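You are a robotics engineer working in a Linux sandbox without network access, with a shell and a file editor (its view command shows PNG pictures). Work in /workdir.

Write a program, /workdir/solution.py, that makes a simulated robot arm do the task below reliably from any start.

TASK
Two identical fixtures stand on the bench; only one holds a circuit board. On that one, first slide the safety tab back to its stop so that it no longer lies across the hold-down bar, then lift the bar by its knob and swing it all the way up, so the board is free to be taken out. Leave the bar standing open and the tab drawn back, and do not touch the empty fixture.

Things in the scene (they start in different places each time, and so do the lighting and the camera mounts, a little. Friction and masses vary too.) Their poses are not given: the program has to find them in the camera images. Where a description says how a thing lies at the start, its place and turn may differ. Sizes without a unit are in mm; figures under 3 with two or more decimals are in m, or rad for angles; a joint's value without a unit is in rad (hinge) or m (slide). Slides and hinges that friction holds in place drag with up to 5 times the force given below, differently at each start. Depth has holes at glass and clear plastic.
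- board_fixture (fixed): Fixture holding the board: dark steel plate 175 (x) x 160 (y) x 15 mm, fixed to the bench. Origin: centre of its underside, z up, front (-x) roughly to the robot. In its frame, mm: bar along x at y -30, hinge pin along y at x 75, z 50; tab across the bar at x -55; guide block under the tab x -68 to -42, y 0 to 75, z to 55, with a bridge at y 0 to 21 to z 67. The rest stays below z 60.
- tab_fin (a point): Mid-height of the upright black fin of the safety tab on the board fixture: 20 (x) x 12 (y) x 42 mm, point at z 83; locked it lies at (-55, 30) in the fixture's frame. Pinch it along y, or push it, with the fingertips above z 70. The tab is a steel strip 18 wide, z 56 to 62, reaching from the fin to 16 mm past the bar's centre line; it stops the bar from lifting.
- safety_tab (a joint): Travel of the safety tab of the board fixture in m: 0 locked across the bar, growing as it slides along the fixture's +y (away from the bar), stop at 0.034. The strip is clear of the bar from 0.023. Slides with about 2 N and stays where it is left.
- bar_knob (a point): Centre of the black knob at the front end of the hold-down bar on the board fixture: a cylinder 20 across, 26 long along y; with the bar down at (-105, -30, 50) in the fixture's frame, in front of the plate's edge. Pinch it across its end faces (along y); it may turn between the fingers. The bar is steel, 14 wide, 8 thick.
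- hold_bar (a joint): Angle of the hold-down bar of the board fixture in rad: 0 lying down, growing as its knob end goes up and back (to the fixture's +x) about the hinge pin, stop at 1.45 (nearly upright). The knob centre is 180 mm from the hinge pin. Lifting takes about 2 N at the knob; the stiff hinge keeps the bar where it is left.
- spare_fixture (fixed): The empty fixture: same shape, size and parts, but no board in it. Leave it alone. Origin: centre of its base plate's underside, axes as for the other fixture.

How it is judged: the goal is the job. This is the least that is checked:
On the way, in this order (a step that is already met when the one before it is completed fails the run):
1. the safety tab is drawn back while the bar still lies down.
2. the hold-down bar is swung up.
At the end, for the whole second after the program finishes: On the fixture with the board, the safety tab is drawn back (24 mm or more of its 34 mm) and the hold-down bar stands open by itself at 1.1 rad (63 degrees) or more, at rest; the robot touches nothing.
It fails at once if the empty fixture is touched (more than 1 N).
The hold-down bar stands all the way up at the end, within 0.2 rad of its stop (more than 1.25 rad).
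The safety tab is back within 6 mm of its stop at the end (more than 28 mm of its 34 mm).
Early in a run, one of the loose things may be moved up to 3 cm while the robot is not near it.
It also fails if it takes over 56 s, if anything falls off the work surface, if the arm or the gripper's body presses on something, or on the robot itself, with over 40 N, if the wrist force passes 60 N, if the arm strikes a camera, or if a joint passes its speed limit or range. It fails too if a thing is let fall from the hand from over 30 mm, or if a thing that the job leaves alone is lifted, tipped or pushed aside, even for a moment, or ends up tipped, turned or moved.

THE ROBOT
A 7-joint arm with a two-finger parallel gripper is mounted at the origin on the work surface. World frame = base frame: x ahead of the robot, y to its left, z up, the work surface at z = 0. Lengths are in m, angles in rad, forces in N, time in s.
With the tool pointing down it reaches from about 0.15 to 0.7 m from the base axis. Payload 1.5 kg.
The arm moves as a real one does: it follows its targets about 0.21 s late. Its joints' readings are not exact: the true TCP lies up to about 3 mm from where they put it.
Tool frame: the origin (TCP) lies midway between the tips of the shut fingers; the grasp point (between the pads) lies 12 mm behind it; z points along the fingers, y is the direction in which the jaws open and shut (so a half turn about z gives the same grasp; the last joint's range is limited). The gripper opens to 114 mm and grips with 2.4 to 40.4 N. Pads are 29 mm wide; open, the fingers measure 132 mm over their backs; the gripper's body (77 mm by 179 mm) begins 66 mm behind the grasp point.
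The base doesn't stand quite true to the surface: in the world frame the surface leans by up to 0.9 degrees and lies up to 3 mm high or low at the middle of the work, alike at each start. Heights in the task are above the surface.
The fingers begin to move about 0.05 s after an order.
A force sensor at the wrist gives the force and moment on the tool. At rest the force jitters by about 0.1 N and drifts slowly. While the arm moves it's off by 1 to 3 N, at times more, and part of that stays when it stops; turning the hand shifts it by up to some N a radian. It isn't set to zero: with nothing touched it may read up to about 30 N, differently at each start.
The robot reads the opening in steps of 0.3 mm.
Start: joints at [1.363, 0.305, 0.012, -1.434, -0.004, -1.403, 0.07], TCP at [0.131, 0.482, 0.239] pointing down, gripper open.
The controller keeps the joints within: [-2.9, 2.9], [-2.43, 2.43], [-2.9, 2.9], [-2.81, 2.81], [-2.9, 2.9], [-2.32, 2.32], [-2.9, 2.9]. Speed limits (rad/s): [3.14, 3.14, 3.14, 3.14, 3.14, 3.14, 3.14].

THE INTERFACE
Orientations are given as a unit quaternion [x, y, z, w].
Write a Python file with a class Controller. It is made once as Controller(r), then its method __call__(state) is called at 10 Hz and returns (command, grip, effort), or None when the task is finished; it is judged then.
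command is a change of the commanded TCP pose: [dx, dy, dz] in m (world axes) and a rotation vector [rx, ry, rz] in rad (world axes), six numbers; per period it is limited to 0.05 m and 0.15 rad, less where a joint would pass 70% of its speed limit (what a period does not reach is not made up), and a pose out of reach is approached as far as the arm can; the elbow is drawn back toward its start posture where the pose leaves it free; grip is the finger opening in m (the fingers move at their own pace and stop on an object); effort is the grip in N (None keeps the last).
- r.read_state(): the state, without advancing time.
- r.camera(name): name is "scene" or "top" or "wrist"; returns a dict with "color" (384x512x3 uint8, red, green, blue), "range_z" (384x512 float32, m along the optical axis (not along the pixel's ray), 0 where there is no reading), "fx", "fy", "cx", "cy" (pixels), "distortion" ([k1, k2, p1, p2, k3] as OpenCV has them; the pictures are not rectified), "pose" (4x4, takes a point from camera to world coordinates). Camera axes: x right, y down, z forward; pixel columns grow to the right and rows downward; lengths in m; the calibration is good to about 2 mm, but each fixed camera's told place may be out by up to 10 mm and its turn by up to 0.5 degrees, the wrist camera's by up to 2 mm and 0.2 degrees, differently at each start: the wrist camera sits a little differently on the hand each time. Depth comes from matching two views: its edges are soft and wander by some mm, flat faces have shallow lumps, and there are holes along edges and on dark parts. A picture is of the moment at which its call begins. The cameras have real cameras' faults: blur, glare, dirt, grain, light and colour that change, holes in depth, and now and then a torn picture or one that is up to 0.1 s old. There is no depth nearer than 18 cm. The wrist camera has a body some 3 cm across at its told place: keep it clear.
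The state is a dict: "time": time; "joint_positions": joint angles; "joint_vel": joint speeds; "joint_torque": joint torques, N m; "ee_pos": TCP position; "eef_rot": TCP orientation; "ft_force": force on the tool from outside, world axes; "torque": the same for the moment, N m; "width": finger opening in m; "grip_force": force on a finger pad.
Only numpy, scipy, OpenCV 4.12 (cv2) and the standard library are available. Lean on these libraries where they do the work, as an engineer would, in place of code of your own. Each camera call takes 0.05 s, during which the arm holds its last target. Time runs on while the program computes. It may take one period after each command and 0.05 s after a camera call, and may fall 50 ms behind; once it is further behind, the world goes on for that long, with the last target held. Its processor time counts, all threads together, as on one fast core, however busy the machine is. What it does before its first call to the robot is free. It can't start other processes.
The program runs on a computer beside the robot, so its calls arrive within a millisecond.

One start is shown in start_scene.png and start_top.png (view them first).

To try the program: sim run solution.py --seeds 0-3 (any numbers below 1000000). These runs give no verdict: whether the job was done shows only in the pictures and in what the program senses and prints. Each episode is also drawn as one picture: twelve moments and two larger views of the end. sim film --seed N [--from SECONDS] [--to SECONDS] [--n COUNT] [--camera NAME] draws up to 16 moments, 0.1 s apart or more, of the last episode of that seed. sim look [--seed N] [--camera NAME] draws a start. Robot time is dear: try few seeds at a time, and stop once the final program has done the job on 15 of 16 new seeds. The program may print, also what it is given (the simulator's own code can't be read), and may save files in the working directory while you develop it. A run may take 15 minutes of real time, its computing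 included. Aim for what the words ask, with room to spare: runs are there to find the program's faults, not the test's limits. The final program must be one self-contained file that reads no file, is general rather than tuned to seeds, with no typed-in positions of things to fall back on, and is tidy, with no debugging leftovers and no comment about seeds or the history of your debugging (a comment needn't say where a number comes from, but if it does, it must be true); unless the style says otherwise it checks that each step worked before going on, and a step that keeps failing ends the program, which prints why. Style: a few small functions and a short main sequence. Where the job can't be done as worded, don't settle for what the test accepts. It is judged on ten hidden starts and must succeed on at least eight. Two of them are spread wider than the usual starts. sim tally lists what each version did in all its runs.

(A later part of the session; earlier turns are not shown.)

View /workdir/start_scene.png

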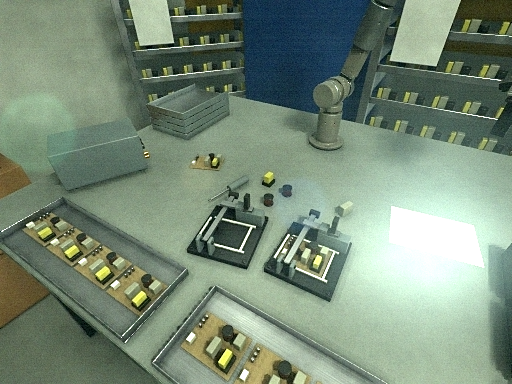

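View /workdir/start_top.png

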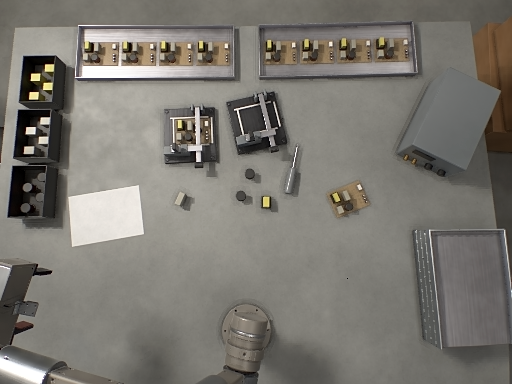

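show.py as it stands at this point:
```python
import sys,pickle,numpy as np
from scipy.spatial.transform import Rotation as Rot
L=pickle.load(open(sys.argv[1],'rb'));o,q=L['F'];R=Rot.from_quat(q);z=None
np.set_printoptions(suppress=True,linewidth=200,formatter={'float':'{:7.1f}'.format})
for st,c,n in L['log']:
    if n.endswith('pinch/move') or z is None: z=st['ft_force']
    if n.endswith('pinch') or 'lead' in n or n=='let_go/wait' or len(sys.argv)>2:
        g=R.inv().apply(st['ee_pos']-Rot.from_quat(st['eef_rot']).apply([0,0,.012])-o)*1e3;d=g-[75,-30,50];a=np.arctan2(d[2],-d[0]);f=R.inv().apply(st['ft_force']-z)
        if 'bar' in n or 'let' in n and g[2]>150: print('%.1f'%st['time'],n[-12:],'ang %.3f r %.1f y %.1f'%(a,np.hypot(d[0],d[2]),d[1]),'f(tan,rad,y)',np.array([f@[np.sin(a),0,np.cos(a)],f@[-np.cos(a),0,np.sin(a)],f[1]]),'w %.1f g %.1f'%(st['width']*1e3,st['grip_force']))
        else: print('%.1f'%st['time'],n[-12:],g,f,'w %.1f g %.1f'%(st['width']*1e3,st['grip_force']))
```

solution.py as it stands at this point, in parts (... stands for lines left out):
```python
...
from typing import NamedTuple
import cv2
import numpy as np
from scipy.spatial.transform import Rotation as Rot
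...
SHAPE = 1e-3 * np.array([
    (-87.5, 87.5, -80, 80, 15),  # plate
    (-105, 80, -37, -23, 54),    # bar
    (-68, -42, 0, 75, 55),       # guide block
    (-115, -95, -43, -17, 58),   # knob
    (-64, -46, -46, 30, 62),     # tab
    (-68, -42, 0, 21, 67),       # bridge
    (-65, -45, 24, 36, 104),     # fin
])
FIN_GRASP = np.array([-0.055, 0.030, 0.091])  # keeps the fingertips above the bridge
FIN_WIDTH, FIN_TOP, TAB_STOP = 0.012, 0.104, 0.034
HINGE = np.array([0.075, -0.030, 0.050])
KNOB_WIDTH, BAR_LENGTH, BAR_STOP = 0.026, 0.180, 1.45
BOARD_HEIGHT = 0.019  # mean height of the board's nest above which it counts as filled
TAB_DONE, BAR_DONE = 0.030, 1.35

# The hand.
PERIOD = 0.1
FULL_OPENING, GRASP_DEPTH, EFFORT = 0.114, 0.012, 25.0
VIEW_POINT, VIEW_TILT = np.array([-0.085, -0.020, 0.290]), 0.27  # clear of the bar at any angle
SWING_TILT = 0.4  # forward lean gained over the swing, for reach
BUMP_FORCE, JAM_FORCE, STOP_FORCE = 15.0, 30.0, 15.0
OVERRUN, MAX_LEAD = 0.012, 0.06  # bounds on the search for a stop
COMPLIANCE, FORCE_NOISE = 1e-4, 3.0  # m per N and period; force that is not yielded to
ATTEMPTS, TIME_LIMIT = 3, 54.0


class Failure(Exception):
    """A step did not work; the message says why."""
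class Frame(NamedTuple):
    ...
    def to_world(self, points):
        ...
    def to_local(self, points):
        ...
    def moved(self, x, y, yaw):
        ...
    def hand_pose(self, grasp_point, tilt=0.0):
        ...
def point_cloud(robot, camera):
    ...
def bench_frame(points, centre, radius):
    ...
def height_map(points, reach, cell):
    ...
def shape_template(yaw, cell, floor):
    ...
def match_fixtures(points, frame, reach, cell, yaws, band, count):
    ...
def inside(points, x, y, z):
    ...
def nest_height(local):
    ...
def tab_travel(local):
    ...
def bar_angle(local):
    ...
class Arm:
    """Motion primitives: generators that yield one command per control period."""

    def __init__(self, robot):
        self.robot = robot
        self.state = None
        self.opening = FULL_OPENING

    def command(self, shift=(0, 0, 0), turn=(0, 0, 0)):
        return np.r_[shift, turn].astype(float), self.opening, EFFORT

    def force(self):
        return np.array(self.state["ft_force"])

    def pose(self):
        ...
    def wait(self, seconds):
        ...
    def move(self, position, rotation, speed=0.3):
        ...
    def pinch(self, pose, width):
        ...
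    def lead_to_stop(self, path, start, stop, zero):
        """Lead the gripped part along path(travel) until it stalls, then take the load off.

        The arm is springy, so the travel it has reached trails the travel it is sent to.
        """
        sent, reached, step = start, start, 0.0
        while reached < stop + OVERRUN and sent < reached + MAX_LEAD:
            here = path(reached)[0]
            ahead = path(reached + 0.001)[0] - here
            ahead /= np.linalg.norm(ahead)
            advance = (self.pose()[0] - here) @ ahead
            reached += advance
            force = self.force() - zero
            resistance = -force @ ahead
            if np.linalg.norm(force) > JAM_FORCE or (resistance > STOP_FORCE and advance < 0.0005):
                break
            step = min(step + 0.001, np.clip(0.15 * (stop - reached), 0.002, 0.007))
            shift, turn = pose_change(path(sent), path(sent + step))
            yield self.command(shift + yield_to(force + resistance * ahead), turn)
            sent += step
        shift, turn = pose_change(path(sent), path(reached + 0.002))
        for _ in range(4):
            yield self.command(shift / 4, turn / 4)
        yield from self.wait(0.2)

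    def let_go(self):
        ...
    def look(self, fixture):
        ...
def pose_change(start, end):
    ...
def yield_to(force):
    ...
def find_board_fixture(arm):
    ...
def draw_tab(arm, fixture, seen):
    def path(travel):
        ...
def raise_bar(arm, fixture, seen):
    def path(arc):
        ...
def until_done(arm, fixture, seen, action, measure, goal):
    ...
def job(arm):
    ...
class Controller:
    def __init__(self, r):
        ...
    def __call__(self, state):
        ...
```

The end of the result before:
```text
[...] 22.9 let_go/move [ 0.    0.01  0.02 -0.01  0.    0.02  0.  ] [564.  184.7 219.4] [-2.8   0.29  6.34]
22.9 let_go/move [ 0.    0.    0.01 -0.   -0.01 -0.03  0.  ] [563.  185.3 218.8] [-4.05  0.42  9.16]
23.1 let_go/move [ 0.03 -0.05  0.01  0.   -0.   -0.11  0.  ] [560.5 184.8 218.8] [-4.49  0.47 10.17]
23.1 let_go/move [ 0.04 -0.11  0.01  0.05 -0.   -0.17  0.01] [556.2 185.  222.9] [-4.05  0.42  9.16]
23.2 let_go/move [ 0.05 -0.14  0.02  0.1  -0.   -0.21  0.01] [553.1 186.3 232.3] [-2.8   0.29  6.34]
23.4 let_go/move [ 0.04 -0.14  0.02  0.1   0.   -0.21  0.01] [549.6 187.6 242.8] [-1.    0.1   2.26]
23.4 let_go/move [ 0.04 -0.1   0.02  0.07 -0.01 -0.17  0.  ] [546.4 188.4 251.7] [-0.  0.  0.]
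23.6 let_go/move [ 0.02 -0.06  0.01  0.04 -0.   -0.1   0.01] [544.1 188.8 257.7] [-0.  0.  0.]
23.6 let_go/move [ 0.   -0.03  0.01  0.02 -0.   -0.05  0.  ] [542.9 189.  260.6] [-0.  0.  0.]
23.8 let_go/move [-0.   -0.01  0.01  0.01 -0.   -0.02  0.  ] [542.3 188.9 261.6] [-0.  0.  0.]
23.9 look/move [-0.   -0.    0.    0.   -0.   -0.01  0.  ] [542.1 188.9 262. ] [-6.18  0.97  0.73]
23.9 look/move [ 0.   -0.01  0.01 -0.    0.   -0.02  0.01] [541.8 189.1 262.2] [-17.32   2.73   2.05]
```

```bash
cd /workdir; python3 - <<'E'
import pickle,glob,numpy as np
from scipy.spatial.transform import Rotation as Rot
L=pickle.load(open(sorted(glob.glob('l_*'))[-1],'rb'))
np.set_printoptions(suppress=True,linewidth=200,precision=3)
o,q=L['F'];R=Rot.from_quat(q)
cp=np.zeros(3);cR=Rot.identity();s0=L['log'][0][0]
for st,c,n in L['log']:
    E=Rot.from_quat(st['eef_rot'])
    if 5.8<st['time']<10.5 or 15.5<st['time']<17.5 or 20.5<st['time']<23.2: print('%.1f'%st['time'],n[-10:],'v7 %.2f q7 %.4f t7 %.3f'%(st['joint_vel'][6],st['joint_positions'][6],st['joint_torque'][6]),'M',E.inv().apply(st['torque']),'lead',R.inv().apply(s0['ee_pos']+cp-st['ee_pos']).round(4)*1e3,'rot',(E.inv()*cR*Rot.from_quat(s0['eef_rot'])).as_rotvec())
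    if c is not None: cp+=c[0][:3];cR=Rot.from_rotvec(c[0][3:])*cR
E
```

```text
5.9 pinch/move v7 0.02 q7 0.6518 t7 0.059 M [0.074 0.295 0.078] lead [-2.3 -1.  -4.8] rot [ 0.005 -0.009 -0.001]
6.0 _tab/pinch v7 0.01 q7 0.6532 t7 0.064 M [0.069 0.297 0.07 ] lead [-2.3 -1.  -4.4] rot [ 0.005 -0.009 -0.001]
6.1 _tab/pinch v7 0.02 q7 0.6547 t7 0.066 M [0.07  0.293 0.063] lead [-2.3 -1.  -4. ] rot [ 0.005 -0.008 -0.001]
6.2 _tab/pinch v7 0.01 q7 0.6561 t7 0.066 M [0.077 0.306 0.07 ] lead [-2.2 -1.  -3.7] rot [ 0.005 -0.008 -0.001]
6.3 _tab/pinch v7 0.17 q7 0.6577 t7 0.054 M [0.421 0.212 0.074] lead [-2.2 -1.8 -3.4] rot [ 0.003 -0.008 -0.002]
6.4 _tab/pinch v7 -0.01 q7 0.6644 t7 -0.161 M [0.254 0.583 0.269] lead [-2.1 -3.  -3.4] rot [ 0.004 -0.01  -0.002]
6.5 _tab/pinch v7 0.03 q7 0.6644 t7 -0.203 M [0.286 0.434 0.27 ] lead [-2.1 -3.  -3.4] rot [ 0.004 -0.009 -0.002]
6.6 _tab/pinch v7 0.01 q7 0.6643 t7 -0.217 M [0.478 0.33  0.255] lead [-2.1 -3.  -3.4] rot [ 0.003 -0.008 -0.002]
6.7 _tab/pinch v7 0.01 q7 0.6647 t7 -0.221 M [0.567 0.419 0.284] lead [-2.1 -3.  -3.4] rot [ 0.003 -0.009 -0.002]
6.8 _tab/pinch v7 0.00 q7 0.6650 t7 -0.190 M [0.684 0.492 0.297] lead [-2.1 -3.  -3.4] rot [ 0.002 -0.009 -0.001]
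6.9 _tab/pinch v7 0.01 q7 0.6654 t7 -0.164 M [0.829 0.548 0.312] lead [-2.1 -2.9 -3.4] rot [ 0.002 -0.009 -0.   ]
7.0 ad_to_stop v7 0.01 q7 0.6662 t7 -0.159 M [0.973 0.605 0.309] lead [-2.1 -2.9 -3.4] rot [ 0.002 -0.009 -0.   ]
7.1 ad_to_stop v7 0.01 q7 0.6672 t7 -0.161 M [1.091 0.665 0.312] lead [-2.1 -1.9 -3.4] rot [ 0.002 -0.009 -0.   ]
7.2 ad_to_stop v7 0.02 q7 0.6688 t7 -0.160 M [1.076 0.686 0.307] lead [-2.   0.1 -3.5] rot [ 0.002 -0.009 -0.   ]
7.3 ad_to_stop v7 0.03 q7 0.6716 t7 -0.154 M [1.055 0.806 0.301] lead [-2.   3.1 -3.5] rot [ 0.004 -0.009 -0.001]
7.4 ad_to_stop v7 0.04 q7 0.6754 t7 -0.136 M [0.903 1.001 0.292] lead [-1.9  7.1 -3.6] rot [ 0.006 -0.009 -0.001]
7.5 ad_to_stop v7 0.03 q7 0.6791 t7 -0.061 M [0.826 0.891 0.203] lead [-1.8 11.8 -4. ] rot [ 0.007 -0.007 -0.004]
7.6 ad_to_stop v7 0.07 q7 0.6862 t7 -0.038 M [0.057 0.675 0.171] lead [-1.6 16.5 -4.5] rot [ 0.015 -0.003 -0.006]
7.7 ad_to_stop v7 0.09 q7 0.6927 t7 0.043 M [-0.284  0.304  0.089] lead [-1.6 21.2 -4.9] rot [ 0.022  0.001 -0.01 ]
7.8 ad_to_stop v7 0.07 q7 0.7029 t7 -0.009 M [-1.221 -0.234  0.134] lead [-1.6 25.7 -5. ] rot [ 0.034  0.002 -0.009]
7.9 ad_to_stop v7 0.08 q7 0.7108 t7 0.013 M [-1.208 -0.315  0.128] lead [-1.7 26.2 -5. ] rot [ 0.034  0.002 -0.01 ]
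8.0 ad_to_stop v7 0.08 q7 0.7191 t7 0.001 M [-1.216 -0.329  0.122] lead [-1.9 25.4 -4.9] rot [ 0.034  0.002 -0.01 ]
8.1 ad_to_stop v7 0.07 q7 0.7270 t7 0.006 M [-1.215 -0.322  0.129] lead [-2.2 24.2 -4.9] rot [ 0.034  0.001 -0.009]
8.2 ad_to_stop v7 0.06 q7 0.7340 t7 -0.001 M [-1.213 -0.306  0.128] lead [-2.3 22.8 -4.8] rot [ 0.034  0.001 -0.009]
8.3 ad_to_stop v7 0.06 q7 0.7400 t7 0.003 M [-1.209 -0.289  0.127] lead [-2.5 21.5 -4.8] rot [ 0.034  0.001 -0.009]
8.4 ad_to_stop v7 0.05 q7 0.7450 t7 0.005 M [-1.202 -0.256  0.127] lead [-2.6 20.8 -4.8] rot [ 0.034  0.    -0.009]
8.5 ad_to_stop v7 0.04 q7 0.7492 t7 0.001 M [-1.205 -0.243  0.121] lead [-2.7 20.6 -4.7] rot [ 0.034  0.    -0.009]
8.6 ad_to_stop v7 0.04 q7 0.7532 t7 0.012 M [-1.201 -0.238  0.126] lead [-2.7 20.5 -4.7] rot [ 0.034  0.    -0.009]
8.7 ad_to_stop v7 0.04 q7 0.7569 t7 0.014 M [-1.195 -0.245  0.119] lead [-2.8 20.4 -4.7] rot [ 0.035  0.    -0.009]
8.8 ad_to_stop v7 0.03 q7 0.7605 t7 0.015 M [-1.194 -0.228  0.12 ] lead [-2.9 20.5 -4.7] rot [ 0.035 -0.    -0.009]
8.9 ad_to_stop v7 0.05 q7 0.7644 t7 0.005 M [-1.359 -0.203  0.13 ] lead [-2.9 21.  -4.7] rot [ 0.036 -0.    -0.009]
9.0 ad_to_stop v7 0.03 q7 0.7676 t7 0.008 M [-1.63  -0.313  0.119] lead [-3.  23.  -4.7] rot [ 0.04   0.001 -0.01 ]
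9.1 ad_to_stop v7 0.03 q7 0.7709 t7 0.029 M [-1.879 -0.404  0.107] lead [-3.1 24.9 -4.6] rot [ 0.043  0.002 -0.011]
9.2 ad_to_stop v7 0.04 q7 0.7742 t7 0.029 M [-2.174 -0.466  0.095] lead [-3.3 26.9 -4.5] rot [ 0.047  0.003 -0.013]
9.3 ad_to_stop v7 0.01 q7 0.7770 t7 0.039 M [-2.383 -0.516  0.098] lead [-3.2 20.5 -4.5] rot [ 0.05   0.004 -0.013]
9.4 ad_to_stop v7 -0.01 q7 0.7771 t7 -0.094 M [-2.357 -0.513  0.097] lead [-3.3 14.  -4.5] rot [ 0.05   0.004 -0.013]
9.5 ad_to_stop v7 -0.06 q7 0.7725 t7 -0.128 M [-1.891 -0.68   0.125] lead [-3.3  7.6 -4.4] rot [ 0.046  0.004 -0.011]
9.6 _stop/wait v7 -0.08 q7 0.7654 t7 -0.140 M [-1.207 -0.499  0.145] lead [-3.3  1.2 -4.4] rot [ 0.036  0.001 -0.009]
9.7 _stop/wait v7 -0.08 q7 0.7576 t7 -0.171 M [-0.599 -0.124  0.165] lead [-3.3  1.3 -4.5] rot [ 0.025 -0.002 -0.007]
9.8 et_go/wait v7 -0.02 q7 0.7523 t7 -0.180 M [-0.336  0.069  0.179] lead [-3.3  1.3 -4.5] rot [ 0.017 -0.003 -0.007]
9.9 et_go/wait v7 -0.08 q7 0.7479 t7 -0.084 M [-0.289  0.167  0.136] lead [-3.4  0.3 -4.4] rot [ 0.012 -0.007 -0.003]
10.0 et_go/wait v7 0.01 q7 0.7454 t7 -0.050 M [-0.131  0.463  0.069] lead [-3.2 -4.6 -4.3] rot [ 0.003 -0.012  0.007]
10.1 et_go/wait v7 -0.01 q7 0.7439 t7 -0.001 M [0.089 0.255 0.069] lead [-1.4 -5.4 -4. ] rot [-0.    -0.009  0.007]
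10.2 et_go/wait v7 0.02 q7 0.7443 t7 0.061 M [0.044 0.307 0.064] lead [-0.7 -4.3 -3.9] rot [ 0.002 -0.007  0.007]
10.3 et_go/move v7 0.01 q7 0.7457 t7 0.062 M [0.063 0.292 0.07 ] lead [-1.2 -3.5 -4. ] rot [ 0.002 -0.008  0.004]
10.4 et_go/move v7 0.01 q7 0.7467 t7 0.053 M [0.069 0.292 0.068] lead [-1.9 -2.4 -1.7] rot [ 0.003 -0.008  0.002]
15.6 pinch/move v7 0.00 q7 0.6304 t7 -0.061 M [0.072 0.29  0.071] lead [-2.7 -1.3 -4.8] rot [ 0.004 -0.01  -0.001]
15.7 _bar/pinch v7 -0.00 q7 0.6304 t7 -0.065 M [0.07  0.285 0.066] lead [-2.7 -1.4 -4.5] rot [ 0.004 -0.01  -0.001]
15.8 _bar/pinch v7 0.00 q7 0.6304 t7 -0.045 M [0.068 0.292 0.076] lead [-2.7 -1.4 -4.4] rot [ 0.004 -0.01  -0.001]
15.8 _bar/pinch v7 0.00 q7 0.6304 t7 -0.025 M [0.072 0.292 0.074] lead [-2.6 -1.4 -4.3] rot [ 0.004 -0.01  -0.001]
15.9 _bar/pinch v7 0.07 q7 0.6295 t7 -0.008 M [0.48  0.035 0.074] lead [-2.7 -2.3 -4.2] rot [ 0.    -0.01  -0.002]
16.1 _bar/pinch v7 -0.29 q7 0.6328 t7 -0.052 M [0.752 0.183 0.075] lead [-2.7 -3.4 -4.2] rot [-0.001 -0.011 -0.003]
16.1 _bar/pinch v7 -0.09 q7 0.6351 t7 -0.159 M [0.532 0.553 0.165] lead [-2.7 -3.4 -4.2] rot [ 0.001 -0.012 -0.002]
16.2 _bar/pinch v7 -0.05 q7 0.6345 t7 -0.177 M [0.687 0.635 0.192] lead [-2.7 -3.4 -4.2] rot [ 0.001 -0.012 -0.002]
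16.4 _bar/pinch v7 0.00 q7 0.6336 t7 -0.170 M [0.848 0.662 0.171] lead [-2.7 -3.3 -4.2] rot [ 0.    -0.011 -0.002]
16.4 _bar/pinch v7 -0.00 q7 0.6334 t7 -0.201 M [0.923 0.784 0.195] lead [-2.6 -3.1 -4.3] rot [ 0.001 -0.011 -0.002]
16.6 _bar/pinch v7 0.00 q7 0.6333 t7 -0.203 M [1.036 0.8   0.21 ] lead [-2.5 -2.9 -4.4] rot [ 0.001 -0.011 -0.001]
16.6 ad_to_stop v7 0.00 q7 0.6333 t7 -0.171 M [1.033 0.804 0.208] lead [-2.3 -2.7 -4.5] rot [ 0.001 -0.011 -0.001]
16.8 ad_to_stop v7 0.00 q7 0.6335 t7 -0.141 M [1.029 0.789 0.213] lead [-2.2 -2.4 -3.5] rot [ 0.001 -0.009 -0.001]
16.9 ad_to_stop v7 0.00 q7 0.6336 t7 -0.072 M [1.105 0.789 0.223] lead [-2.  -2.2 -1.5] rot [ 0.001 -0.006 -0.001]
16.9 ad_to_stop v7 0.02 q7 0.6346 t7 -0.045 M [1.245 0.781 0.187] lead [-1.8 -1.9  1.5] rot [ 0.001 -0.002 -0.002]
17.1 ad_to_stop v7 0.04 q7 0.6378 t7 -0.054 M [1.36  0.987 0.199] lead [-1.4 -1.6  5.4] rot [ 0.003  0.003 -0.002]
17.1 ad_to_stop v7 0.03 q7 0.6433 t7 -0.093 M [1.358 0.99  0.242] lead [-0.7 -1.4  8.7] rot [ 0.004  0.008 -0.002]
17.2 ad_to_stop v7 0.06 q7 0.6502 t7 -0.128 M [1.213 1.003 0.282] lead [ 0.2 -1.1 11.3] rot [ 0.005  0.013 -0.004]
17.4 ad_to_stop v7 0.07 q7 0.6569 t7 -0.136 M [1.2   0.913 0.276] lead [ 1.4 -0.8 13.6] rot [ 0.006  0.017 -0.004]
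17.4 ad_to_stop v7 0.07 q7 0.6641 t7 -0.126 M [1.178 0.799 0.26 ] lead [ 2.6 -0.5 14.9] rot [ 0.007  0.02  -0.004]
20.6 ad_to_stop v7 -0.02 q7 0.7221 t7 -0.279 M [-0.077 -1.981  0.178] lead [13.   3.2 -2.9] rot [ 0.012  0.016 -0.006]
20.6 ad_to_stop v7 -0.01 q7 0.7205 t7 -0.288 M [-0.091 -1.996  0.169] lead [11.1  3.3 -3.7] rot [ 0.012  0.013 -0.006]
20.8 ad_to_stop v7 -0.01 q7 0.7193 t7 -0.283 M [-0.095 -1.986  0.179] lead [ 9.2  3.4 -4.4] rot [ 0.012  0.01  -0.006]
20.9 ad_to_stop v7 -0.01 q7 0.7183 t7 -0.280 M [-0.107 -1.996  0.176] lead [ 7.5  3.5 -4.9] rot [ 0.013  0.008 -0.006]
20.9 ad_to_stop v7 -0.01 q7 0.7177 t7 -0.282 M [-0.113 -2.001  0.178] lead [ 6.4  3.5 -5.2] rot [ 0.013  0.006 -0.006]
21.1 ad_to_stop v7 -0.00 q7 0.7172 t7 -0.278 M [-0.111 -2.003  0.166] lead [ 5.8  3.6 -5.4] rot [ 0.013  0.005 -0.006]
21.1 ad_to_stop v7 -0.00 q7 0.7168 t7 -0.275 M [-0.091 -2.014  0.165] lead [ 5.5  3.6 -5.5] rot [ 0.013  0.004 -0.006]
21.2 ad_to_stop v7 -0.01 q7 0.7164 t7 -0.273 M [-0.081 -2.005  0.166] lead [ 5.4  3.7 -5.6] rot [ 0.013  0.004 -0.006]
21.4 ad_to_stop v7 0.00 q7 0.7161 t7 -0.277 M [-0.069 -2.02   0.166] lead [ 5.3  3.7 -5.7] rot [ 0.013  0.004 -0.006]
21.4 ad_to_stop v7 0.00 q7 0.7154 t7 -0.254 M [-0.064 -2.398  0.152] lead [ 6.3  3.8 -5.6] rot [ 0.013  0.007 -0.006]
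21.6 ad_to_stop v7 -0.01 q7 0.7147 t7 -0.240 M [-0.067 -2.926  0.126] lead [ 8.2  3.7 -5.3] rot [ 0.014  0.011 -0.006]
21.6 ad_to_stop v7 -0.02 q7 0.7141 t7 -0.230 M [-0.086 -3.418  0.126] lead [10.1  3.6 -4.8] rot [ 0.015  0.015 -0.006]
21.8 ad_to_stop v7 0.02 q7 0.7137 t7 -0.217 M [-0.111 -3.815  0.119] lead [ 7.9  3.6 -5. ] rot [ 0.015  0.013 -0.006]
21.9 ad_to_stop v7 0.06 q7 0.7141 t7 -0.231 M [-0.153 -3.842  0.142] lead [ 5.8  3.6 -5.1] rot [ 0.016  0.01  -0.006]
21.9 ad_to_stop v7 -0.19 q7 0.7147 t7 -0.198 M [-0.23  -3.793  0.189] lead [ 3.8  3.6 -5.3] rot [ 0.016  0.007 -0.007]
22.1 _stop/wait v7 -0.64 q7 0.7139 t7 -0.183 M [-0.318 -3.708  0.187] lead [ 1.7  3.5 -5.5] rot [ 0.016  0.004 -0.005]
22.1 _stop/wait v7 0.42 q7 0.7131 t7 -0.138 M [-0.238 -3.501  0.048] lead [ 1.7  3.6 -5.5] rot [ 0.016  0.003 -0.004]
22.2 et_go/wait v7 1.81 q7 0.7175 t7 -0.156 M [-0.33  -3.224  0.107] lead [ 1.6  3.6 -5.5] rot [ 0.017  0.003 -0.007]
22.4 et_go/wait v7 0.39 q7 0.7136 t7 -0.059 M [-0.014 -0.258  0.094] lead [-7.   2.6 -9.3] rot [ 0.01  -0.021  0.   ]
22.4 et_go/wait v7 -0.48 q7 0.7063 t7 0.027 M [-0.027 -0.36  -0.035] lead [ -8.9   6.5 -10.3] rot [ 0.013 -0.023 -0.   ]
22.6 et_go/wait v7 -0.09 q7 0.7121 t7 0.044 M [ 0.028 -0.45  -0.035] lead [-6.   0.1 -9.4] rot [ 0.005 -0.019 -0.   ]
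22.6 et_go/wait v7 0.02 q7 0.7101 t7 0.056 M [ 0.019 -0.373 -0.03 ] lead [-4.9 -1.7 -8.8] rot [ 0.003 -0.017  0.004]
22.8 et_go/move v7 0.01 q7 0.7118 t7 0.052 M [ 0.034 -0.375 -0.038] lead [-4.6  0.1 -7.5] rot [ 0.004 -0.015  0.   ]
22.9 et_go/move v7 0.00 q7 0.7134 t7 0.051 M [ 0.048 -0.327 -0.026] lead [-5.1  0.7 -4.4] rot [ 0.005 -0.013 -0.002]
22.9 et_go/move v7 0.00 q7 0.7142 t7 0.053 M [ 0.086 -0.301 -0.033] lead [-6.9  0.3  2.5] rot [ 0.005 -0.011 -0.002]
23.1 et_go/move v7 0.00 q7 0.7149 t7 0.062 M [ 0.063 -0.316 -0.027] lead [-8.5  1.  11.7] rot [ 0.009 -0.005 -0.001]
23.1 et_go/move v7 0.01 q7 0.7156 t7 0.061 M [ 0.069 -0.351 -0.033] lead [-8.7  1.3 17.8] rot [ 0.011 -0.001 -0.   ]
```

```bash
cd /workdir; python3 - <<'E'
s=open('solution.py').read()
s=s.replace("sent, reached, step = start, start, 0.0","sent, reached, step, drag = start, start, 0.0, MAX_DRAG")
s=s.replace('''            if np.linalg.norm(force) > JAM_FORCE or (resistance > STOP_FORCE and advance < 0.0005):
                break
            step = min(step + 0.001, np.clip(0.15 * (stop - reached), 0.002, 0.007))
''','''            if np.linalg.norm(force) > JAM_FORCE:
                break
            if advance > 0.0006:
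                drag += 0.3 * (resistance - drag)
            elif resistance > drag + STOP_FORCE:
                break
            step = min(step + 0.001, np.clip(0.15 * (stop - reached), 0.0012, 0.007))
''')
s=s.replace('''        for _ in range(4):
            yield self.command(shift / 4, turn / 4)
        yield from self.wait(0.2)
''','''        for share in (0.4, 0.4, 0.2, 0.0, 0.0):
            yield self.command(share * shift, share * turn)
''').replace("path(reached + 0.002))","path(reached))")
s=s.replace("BUMP_FORCE, JAM_FORCE, STOP_FORCE = 15.0, 30.0, 15.0","BUMP_FORCE, JAM_FORCE = 15.0, 30.0\nMAX_DRAG, STOP_FORCE = 12.0, 3.0  # a stop is a stall with STOP_FORCE more than the drag")
open('solution.py','w').write(s)
x=s.replace('''        shift, turn = pose_change(path(sent), path(reached))
''','''        global EFFORT
        if stop>.1:
          for lvl in range(2):
            for EFFORT in (12.,18.,40.,25.):
                v=[]
                for _ in range(12):
                    yield self.command(); v.append(self.state['joint_vel'][6])
                    if abs(v[-1])>.8: break
                print(EFFORT,(self.force()-zero).round(1),np.round(v,2),self.pose()[0].round(4))
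            if lvl==0:
              for _ in range(5): yield self.command(ahead*.001)
        shift, turn = pose_change(path(sent), path(reached))
''')
open('exp.py','w').write(x+open('tail.py').read())
E
sim run exp.py --seeds 0
```

```text
seed 0: ran (40.05 s, 0.2 s of it while the program computed)
  peaks (forces smoothed over 0.04 s; joint_speed as a share of its limit): {'wrist_N': 26.14, 'joint_speed': 0.85}
  printed:
    fixture [ 0.503   0.22   -0.0009] [-6.5 -0.5  0.2] tab0 -0.0001 bar0 -0.001 nest 0.0305
    draw_tab: tab_travel is 0.006, needs 0.030
    draw_tab: tab_travel is 0.034, needs 0.030
    12.0 [-17.7   0.5   7.6] [ 0.07 -0.06 -0.    0.07 -0.11  0.1  -0.04 -0.    0.04 -0.06  0.06 -0.04] [0.5578 0.1825 0.218 ]
    18.0 [-18.4   0.4   8.5] [-0.16 -0.34 -0.63 -0.88] [0.5578 0.1825 0.218 ]
    40.0 [-18.4   0.1   7.5] [1.32] [0.5579 0.1825 0.218 ]
    25.0 [-17.7   0.4   6.9] [1.85] [0.5581 0.1824 0.2181]
    12.0 [-23.8   0.2  10. ] [-0.01 -0.   -0.   -0.    0.    0.    0.    0.   -0.    0.    0.    0.  ] [0.5596 0.1822 0.218 ]
    18.0 [-24.7   0.4  11.2] [-0.09  0.15 -0.09 -0.09  0.3  -0.35  0.09  0.41 -0.7   0.42  0.21 -0.74] [0.5596 0.1822 0.2179]
    40.0 [-24.5  -0.5  10. ] [-0.15  2.61] [0.5597 0.1822 0.218 ]
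    25.0 [-22.9  -0.2   9.7] [1.16] [0.5599 0.1822 0.2181]
    raise_bar: bar_angle is 1.425, needs 1.350
    Done: tab at 33.7 mm, bar at 1.43 rad
    l_1799213469543.pkl
seed 0 drawn, picture: /workdir/pics/film_6_0.png
1 run
```

```bash
cd /workdir; python3 - <<'E'
s=open('solution.py').read()
s=s.replace('''            if advance > 0.0006:
                drag += 0.3 * (resistance - drag)
            elif resistance > drag + STOP_FORCE:
                break
            step = min(step + 0.001, np.clip(0.15 * (stop - reached), 0.0012, 0.007))
''','''            if reached < stop - STOP_ZONE:
                drag += 0.3 * (resistance - drag)
            elif advance < 0.0005 and resistance > drag + STOP_FORCE:
                break
            step = min(step + 0.001, np.clip(0.15 * (stop - reached), 0.001, 0.007))
''')
s=s.replace("yield self.command(share * shift, share * turn)\n\n    def let_go","yield self.command(share * shift, share * turn, LIGHT_GRIP)\n\n    def let_go")
s=s.replace("turn=(0, 0, 0)):\n        return np.r_[shift, turn].astype(float), self.opening, EFFORT","turn=(0, 0, 0), effort=GRIP):\n        return np.r_[shift, turn].astype(float), self.opening, effort")
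s=s.replace("FULL_OPENING, GRASP_DEPTH, EFFORT = 0.114, 0.012, 25.0","FULL_OPENING, GRASP_DEPTH = 0.114, 0.012\nGRIP, LIGHT_GRIP = 15.0, 8.0  # a hard grip on a part at its stop makes the last joint chatter")
s=s.replace("OVERRUN, MAX_LEAD = 0.012, 0.06  # bounds on the search for a stop","STOP_ZONE, MAX_LEAD = 0.008, 0.06  # a stop is sought this far to each side of its place")
s=s.replace("stop + OVERRUN","stop + STOP_ZONE")
open('solution.py','w').write(s)
E
cat > summ.py <<'E'
import sys,pickle,numpy as np
from scipy.spatial.transform import Rotation as Rot
np.set_printoptions(suppress=True,linewidth=200,precision=2)
for fn in sys.argv[1:]:
    L=pickle.load(open(fn,'rb'));o,q=L['F'];R=Rot.from_quat(q);T=[];B=[]
    for st,c,n in L['log']:
        if n.endswith('pinch/move'): z=st['ft_force']
        g=R.inv().apply(st['ee_pos']-Rot.from_quat(st['eef_rot']).apply([0,0,.012])-o)*1e3
        if 'lead' in n:
            f=R.inv().apply(st['ft_force']-z);d=g-[75,-30,50];a=np.arctan2(d[2],-d[0])
            (B if 'bar' in n else T).append([a,np.hypot(d[0],d[2]),d[1],f@[np.sin(a),0,np.cos(a)],np.linalg.norm(f),st['joint_vel'][6]] if 'bar' in n else [*g,f[1],np.linalg.norm(f),st['joint_vel'][6]])
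    T=np.array(T);B=np.array(B);Q=np.array([s['joint_positions'] for s,_,_ in L['log']])
    print(fn,'tab y %.1f->%.1f drag %.1f fmax %.1f v7 %.2f'%(T[0,1]-30,T[:,1].max()-30,-np.median(T[:,3]),T[:,4].max(),abs(T[:,5]).max()),'| bar end %.3f r %.1f..%.1f y %.1f..%.1f drag %.1f fmax %.1f v7 %.2f'%(B[-6,0],B[0,1],B[-6,1],B[0,2],B[-6,2],-np.median(B[:,3]),B[:,4].max(),abs(B[:,5]).max()),'q4max %.2f q5 %.2f q6 %.2f..%.2f q7 %.2f'%(Q[:,3].max(),abs(Q[:,4]).max(),Q[:,5].min(),Q[:,5].max(),abs(Q[:,6]).max()))
E
cat solution.py tail.py > dev.py; sim run dev.py --seeds 1-4; python3 summ.py $(ls l_*|tail -4)
```

```text
seed 1: ran (27.29 s, 0.19 s of it while the program computed)
  peaks (forces smoothed over 0.04 s; joint_speed as a share of its limit): {'wrist_N': 10.49, 'joint_speed': 0.45}
  printed:
    fixture [ 0.57  -0.285 -0.003] [13.5 -0.5 -0.2] tab0 0.0029 bar0 0.002 nest 0.0312
    draw_tab: tab_travel is 0.032, needs 0.030
    raise_bar: bar_angle is 1.426, needs 1.350
    Done: tab at 32.5 mm, bar at 1.43 rad
    l_1799213520710.pkl
seed 2: ran (26.0 s, 0.2 s of it while the program computed)
  peaks (forces smoothed over 0.04 s; joint_speed as a share of its limit): {'wrist_N': 12.21, 'joint_speed': 0.23}
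  printed:
    fixture [ 0.604   0.252  -0.0031] [-1.5 -0.8 -0. ] tab0 0.0040 bar0 0.003 nest 0.0303
    draw_tab: tab_travel is 0.034, needs 0.030
    raise_bar: bar_angle is 1.437, needs 1.350
    Done: tab at 33.0 mm, bar at 1.44 rad
    l_1799213519990.pkl
seed 3: ran (27.51 s, 0.21 s of it while the program computed)
  peaks (forces smoothed over 0.04 s; joint_speed as a share of its limit): {'wrist_N': 12.39, 'joint_speed': 0.28}
  printed:
    fixture [ 0.608  -0.14   -0.0009] [-3.5 -0.6 -0. ] tab0 0.0026 bar0 0.001 nest 0.0314
    draw_tab: tab_travel is 0.033, needs 0.030
    raise_bar: bar_angle is 1.427, needs 1.350
    Done: tab at 33.5 mm, bar at 1.43 rad
    l_1799213520935.pkl
seed 4: ran (26.62 s, 0.22 s of it while the program computed)
  peaks (forces smoothed over 0.04 s; joint_speed as a share of its limit): {'wrist_N': 11.84, 'joint_speed': 0.22}
  printed:
    fixture [ 5.62e-01  2.92e-01 -2.00e-04] [-3.5 -0.4  0.1] tab0 0.0037 bar0 -0.003 nest 0.0305
    draw_tab: tab_travel is 0.033, needs 0.030
    raise_bar: bar_angle is 1.418, needs 1.350
    Done: tab at 31.8 mm, bar at 1.42 rad
    l_1799213521417.pkl
seed 1 drawn, picture: /workdir/pics/film_10_1.png
seed 2 drawn, picture: /workdir/pics/film_10_2.png
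seed 3 drawn, picture: /workdir/pics/film_10_3.png
seed 4 drawn, picture: /workdir/pics/film_10_4.png
4 run
l_1799213519990.pkl tab y 4.9->36.1 drag 2.4 fmax 9.0 v7 0.08 | bar end 1.458 r 180.5..178.8 y 1.7..1.7 drag 4.6 fmax 12.3 v7 0.13 q4max -1.19 q5 0.20 q6 -1.40..-0.93 q7 0.65
l_1799213520710.pkl tab y 3.6->34.1 drag 2.6 fmax 9.6 v7 0.09 | bar end 1.455 r 180.4..179.6 y -0.3..-1.1 drag 4.1 fmax 11.2 v7 0.15 q4max -1.12 q5 0.49 q6 -1.40..-1.00 q7 1.11
l_1799213520935.pkl tab y 3.8->35.6 drag 6.5 fmax 10.3 v7 0.10 | bar end 1.464 r 180.2..181.4 y 0.5..0.5 drag 5.8 fmax 12.2 v7 0.07 q4max -1.30 q5 0.25 q6 -1.40..-0.91 q7 0.38
l_1799213521417.pkl tab y 4.9->35.4 drag 6.6 fmax 10.1 v7 0.08 | bar end 1.462 r 180.5..182.8 y 1.4..-0.5 drag 7.5 fmax 12.4 v7 0.10 q4max -1.22 q5 0.24 q6 -1.40..-0.92 q7 0.81
```

View /workdir/pics/film_10_1.png

```bash
cd /workdir; python3 show.py l_1799213521417.pkl | sed -n '8,60p;95,130p'; python3 - <<'E'
import pickle,numpy as np
L=pickle.load(open('l_1799213520710.pkl','rb'))
for st,c,n in sorted(L['log'],key=lambda l:-abs(l[0]['joint_vel']).max())[:6]: print(round(st['time'],1),n,st['joint_vel'].round(2))
E
```

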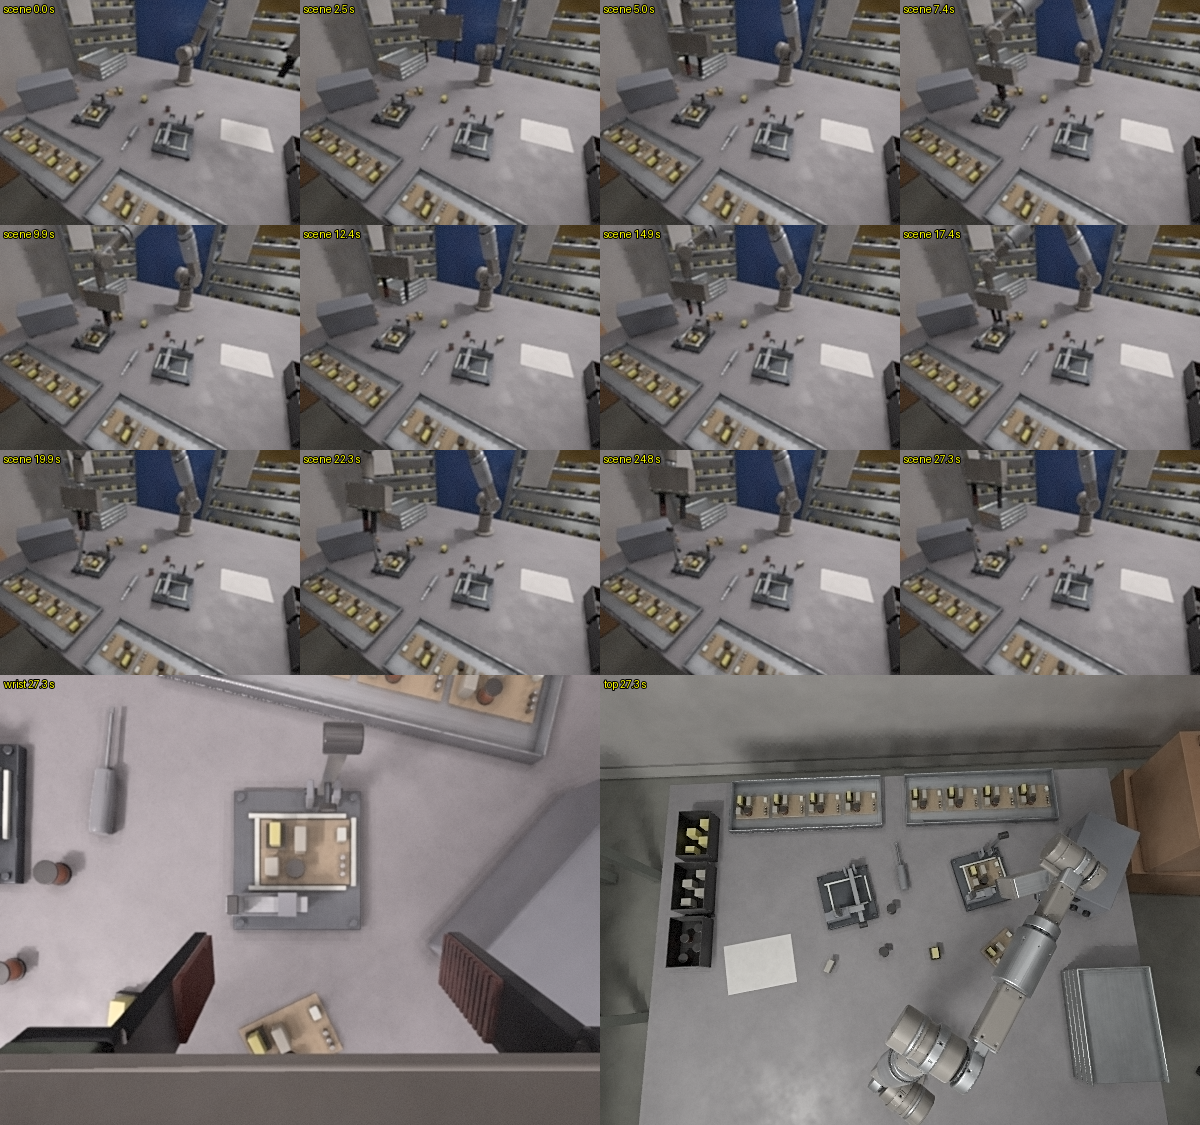

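```text
6.6 aw_tab/pinch [  -55.2    34.9    88.6] [   -0.1     0.7     3.9] w 11.8 g 15.0
6.7 aw_tab/pinch [  -55.2    34.9    88.6] [    0.4     0.8     2.7] w 11.8 g 15.0
6.8 aw_tab/pinch [  -55.2    34.9    88.6] [    0.9     1.2     1.7] w 11.8 g 15.0
6.9 lead_to_stop [  -55.2    34.9    88.6] [    1.3     1.5     0.8] w 11.8 g 15.0
7.0 lead_to_stop [  -55.2    34.9    88.6] [    1.7     1.8    -0.1] w 11.8 g 15.0
7.1 lead_to_stop [  -55.2    34.8    88.7] [    2.0     1.9    -0.3] w 11.8 g 15.0
7.2 lead_to_stop [  -55.3    34.9    88.7] [    2.7     2.1    -0.2] w 11.8 g 15.0
7.3 lead_to_stop [  -55.2    34.9    88.7] [    2.8     2.2    -5.6] w 11.8 g 15.0
7.4 lead_to_stop [  -55.2    35.0    88.8] [    2.5     0.2    -8.6] w 11.8 g 15.0
7.5 lead_to_stop [  -55.2    35.1    88.8] [    0.7    -3.1    -7.8] w 12.2 g 15.1
7.6 lead_to_stop [  -55.1    35.3    88.7] [   -2.3    -6.4    -5.1] w 12.2 g 15.2
7.7 lead_to_stop [  -55.1    39.4    88.7] [   -2.4    -6.8    -3.4] w 12.2 g 15.2
7.8 lead_to_stop [  -55.0    44.2    88.7] [   -2.2    -6.9    -3.3] w 12.2 g 15.2
7.9 lead_to_stop [  -55.0    48.5    88.6] [   -2.3    -6.1    -2.9] w 12.2 g 15.2
8.0 lead_to_stop [  -55.0    52.2    88.6] [   -2.7    -6.6    -2.5] w 12.2 g 15.2
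8.1 lead_to_stop [  -54.9    55.3    88.6] [   -2.5    -6.8    -2.9] w 12.2 g 15.2
8.2 lead_to_stop [  -55.0    57.8    88.6] [   -2.5    -6.6    -2.6] w 12.2 g 15.2
8.3 lead_to_stop [  -54.9    59.7    88.6] [   -2.3    -6.3    -2.7] w 12.2 g 15.2
8.4 lead_to_stop [  -54.9    61.2    88.6] [   -2.8    -6.6    -2.6] w 12.2 g 15.2
8.5 lead_to_stop [  -54.9    62.4    88.6] [   -2.9    -6.6    -2.5] w 12.2 g 15.2
8.6 lead_to_stop [  -54.9    63.4    88.6] [   -2.4    -6.8    -2.4] w 12.2 g 15.2
8.7 lead_to_stop [  -54.9    64.5    88.6] [   -2.5    -6.5    -2.4] w 12.2 g 15.2
8.8 lead_to_stop [  -54.9    65.3    88.6] [   -2.5    -7.1    -2.2] w 12.2 g 15.2
8.9 lead_to_stop [  -54.9    65.4    88.6] [   -2.8    -7.7    -1.9] w 12.2 g 15.2
9.0 lead_to_stop [  -54.9    65.4    88.6] [   -3.1    -8.6    -1.5] w 12.2 g 15.2
9.1 lead_to_stop [  -54.9    65.4    88.6] [   -3.4    -9.4    -0.8] w 12.2 g 15.3
9.2 lead_to_stop [  -54.9    65.3    88.5] [   -3.4    -9.1    -0.7] w 12.5 g 8.1
9.3 lead_to_stop [  -54.9    65.3    88.5] [   -3.8    -8.7     0.6] w 12.2 g 8.1
9.4 lead_to_stop [  -54.8    65.2    88.5] [   -4.1    -5.7     2.8] w 12.2 g 8.0
9.5 lead_to_stop [  -54.9    65.1    88.5] [   -1.7    -3.7     1.8] w 12.2 g 7.9
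9.6 let_go/wait [  -54.9    65.0    88.5] [   -1.5    -3.3     2.4] w 12.2 g 7.9
9.7 let_go/wait [  -54.7    66.1    88.3] [   -0.3    -1.6     1.4] w 14.5 g 0.7
9.8 let_go/wait [  -55.3    70.7    87.7] [   -0.4     0.3    -0.2] w 24.3 g 0.0
9.9 let_go/wait [  -57.1    70.1    87.3] [    0.1    -0.5    -0.1] w 34.9 g 0.0
10.0 let_go/wait [  -57.7    69.6    87.4] [    0.0     0.0    -0.3] w 37.8 g 0.0
15.5 se_bar/pinch ang -0.005 r 180.2 y 0.3 f(tan,rad,y) [    0.1     0.3     0.3] w 52.0 g 0.0
15.6 se_bar/pinch ang -0.006 r 180.3 y 0.2 f(tan,rad,y) [    0.0     0.2     0.1] w 49.7 g 0.0
15.7 se_bar/pinch ang -0.006 r 180.4 y 0.2 f(tan,rad,y) [   -0.0     0.1     0.2] w 39.8 g 0.0
15.8 se_bar/pinch ang -0.007 r 180.4 y 0.2 f(tan,rad,y) [    0.2     0.3    -0.6] w 28.6 g 0.7
15.9 se_bar/pinch ang -0.007 r 180.5 y 1.5 f(tan,rad,y) [   -0.1    -1.1     0.4] w 26.0 g 15.0
16.0 se_bar/pinch ang -0.007 r 180.5 y 1.6 f(tan,rad,y) [   -0.7    -1.5    -0.3] w 26.0 g 15.0
16.1 se_bar/pinch ang -0.007 r 180.5 y 1.5 f(tan,rad,y) [   -0.4    -1.1     0.8] w 26.0 g 15.0
16.2 se_bar/pinch ang -0.007 r 180.5 y 1.5 f(tan,rad,y) [   -0.2    -0.6     2.2] w 26.0 g 15.0
16.3 se_bar/pinch ang -0.007 r 180.5 y 1.5 f(tan,rad,y) [   -0.9    -1.0     1.9] w 26.0 g 15.0
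16.4 se_bar/pinch ang -0.007 r 180.5 y 1.5 f(tan,rad,y) [   -1.3    -1.5     1.9] w 26.0 g 15.0
16.5 lead_to_stop ang -0.007 r 180.5 y 1.4 f(tan,rad,y) [   -1.3    -1.6     2.2] w 26.0 g 15.0
16.6 lead_to_stop ang -0.007 r 180.5 y 1.4 f(tan,rad,y) [   -1.6    -1.7     2.6] w 26.0 g 15.0
16.7 lead_to_stop ang -0.007 r 180.5 y 1.4 f(tan,rad,y) [   -2.1    -2.1     2.7] w 26.0 g 15.0
16.8 lead_to_stop ang -0.007 r 180.5 y 1.4 f(tan,rad,y) [   -2.6    -2.7     3.1] w 26.0 g 15.0
16.9 lead_to_stop ang -0.006 r 180.5 y 1.4 f(tan,rad,y) [   -7.2    -4.0     4.3] w 26.0 g 15.0
17.0 lead_to_stop ang 0.007 r 180.5 y 1.4 f(tan,rad,y) [   -7.1    -4.4     4.5] w 26.0 g 15.0
17.1 lead_to_stop ang 0.027 r 180.5 y 1.4 f(tan,rad,y) [   -7.2    -4.8     4.4] w 26.0 g 15.0
17.2 lead_to_stop ang 0.053 r 180.5 y 1.4 f(tan,rad,y) [   -7.3    -4.3     4.4] w 26.0 g 15.0
20.7 lead_to_stop ang 1.390 r 182.6 y -0.3 f(tan,rad,y) [   -7.3     0.0    -0.5] w 26.0 g 15.0
20.8 lead_to_stop ang 1.407 r 182.7 y -0.4 f(tan,rad,y) [   -7.3    -0.5    -0.7] w 26.0 g 15.0
20.9 lead_to_stop ang 1.420 r 182.7 y -0.4 f(tan,rad,y) [   -7.2    -0.5    -0.8] w 26.0 g 15.0
21.0 lead_to_stop ang 1.430 r 182.8 y -0.4 f(tan,rad,y) [   -7.1    -0.5    -0.6] w 26.0 g 15.0
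21.1 lead_to_stop ang 1.437 r 182.8 y -0.4 f(tan,rad,y) [   -7.4    -0.6    -0.5] w 26.0 g 15.0
21.2 lead_to_stop ang 1.444 r 182.8 y -0.5 f(tan,rad,y) [   -7.6    -0.5    -0.4] w 26.0 g 15.0
21.3 lead_to_stop ang 1.450 r 182.8 y -0.5 f(tan,rad,y) [   -7.4    -0.5    -0.2] w 26.0 g 15.0
21.4 lead_to_stop ang 1.455 r 182.8 y -0.5 f(tan,rad,y) [   -7.3    -0.7    -0.1] w 26.0 g 15.0
21.5 lead_to_stop ang 1.461 r 182.9 y -0.5 f(tan,rad,y) [   -7.1    -0.6    -0.3] w 26.0 g 15.0
21.6 lead_to_stop ang 1.462 r 182.8 y -0.5 f(tan,rad,y) [   -9.1     0.5    -0.3] w 26.0 g 15.0
21.7 lead_to_stop ang 1.463 r 182.8 y -0.5 f(tan,rad,y) [  -10.7     1.7    -0.7] w 26.0 g 15.0
21.8 lead_to_stop ang 1.463 r 182.8 y -0.5 f(tan,rad,y) [  -12.0     2.4    -0.7] w 26.0 g 8.0
21.9 lead_to_stop ang 1.463 r 182.8 y -0.5 f(tan,rad,y) [  -12.2     2.2    -0.6] w 26.0 g 8.0
22.0 lead_to_stop ang 1.463 r 182.8 y -0.5 f(tan,rad,y) [  -12.1     2.5    -0.9] w 26.0 g 8.0
22.1 lead_to_stop ang 1.463 r 182.8 y -0.5 f(tan,rad,y) [  -11.9     2.3    -0.8] w 26.0 g 8.0
22.2 let_go/wait ang 1.463 r 182.8 y -0.5 f(tan,rad,y) [  -11.7     2.1    -0.5] w 26.0 g 8.0
22.3 let_go/wait ang 1.504 r 185.5 y 0.5 f(tan,rad,y) [    2.9    -1.8     1.1] w 28.3 g 0.0
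22.4 let_go/wait ang 1.504 r 184.5 y -4.9 f(tan,rad,y) [    1.2    -3.1    -1.5] w 38.2 g 0.0
22.5 let_go/wait ang 1.496 r 184.1 y -1.4 f(tan,rad,y) [   -1.2    -2.2     1.0] w 48.7 g 0.0
22.6 let_go/wait ang 1.490 r 183.7 y 0.7 f(tan,rad,y) [   -0.3    -1.2     0.3] w 51.7 g 0.0
2.3 find_board_fixture/look/move [-1.    0.73 -0.65  0.52  0.78  0.02 -1.32]
2.6 find_board_fixture/look/move [-1.29  0.68  0.08  0.62  0.73 -0.21 -0.83]
2.4 find_board_fixture/look/move [-1.29  0.8  -0.3   0.58  0.85 -0.07 -1.25]
2.5 find_board_fixture/look/move [-1.28  0.76 -0.11  0.6   0.79 -0.14 -1.03]
2.7 find_board_fixture/look/move [-1.22  0.58  0.23  0.6   0.52 -0.2  -0.51]
2.2 find_board_fixture/look/move [-0.81  0.55 -0.78  0.43  0.58  0.09 -1.22]
```

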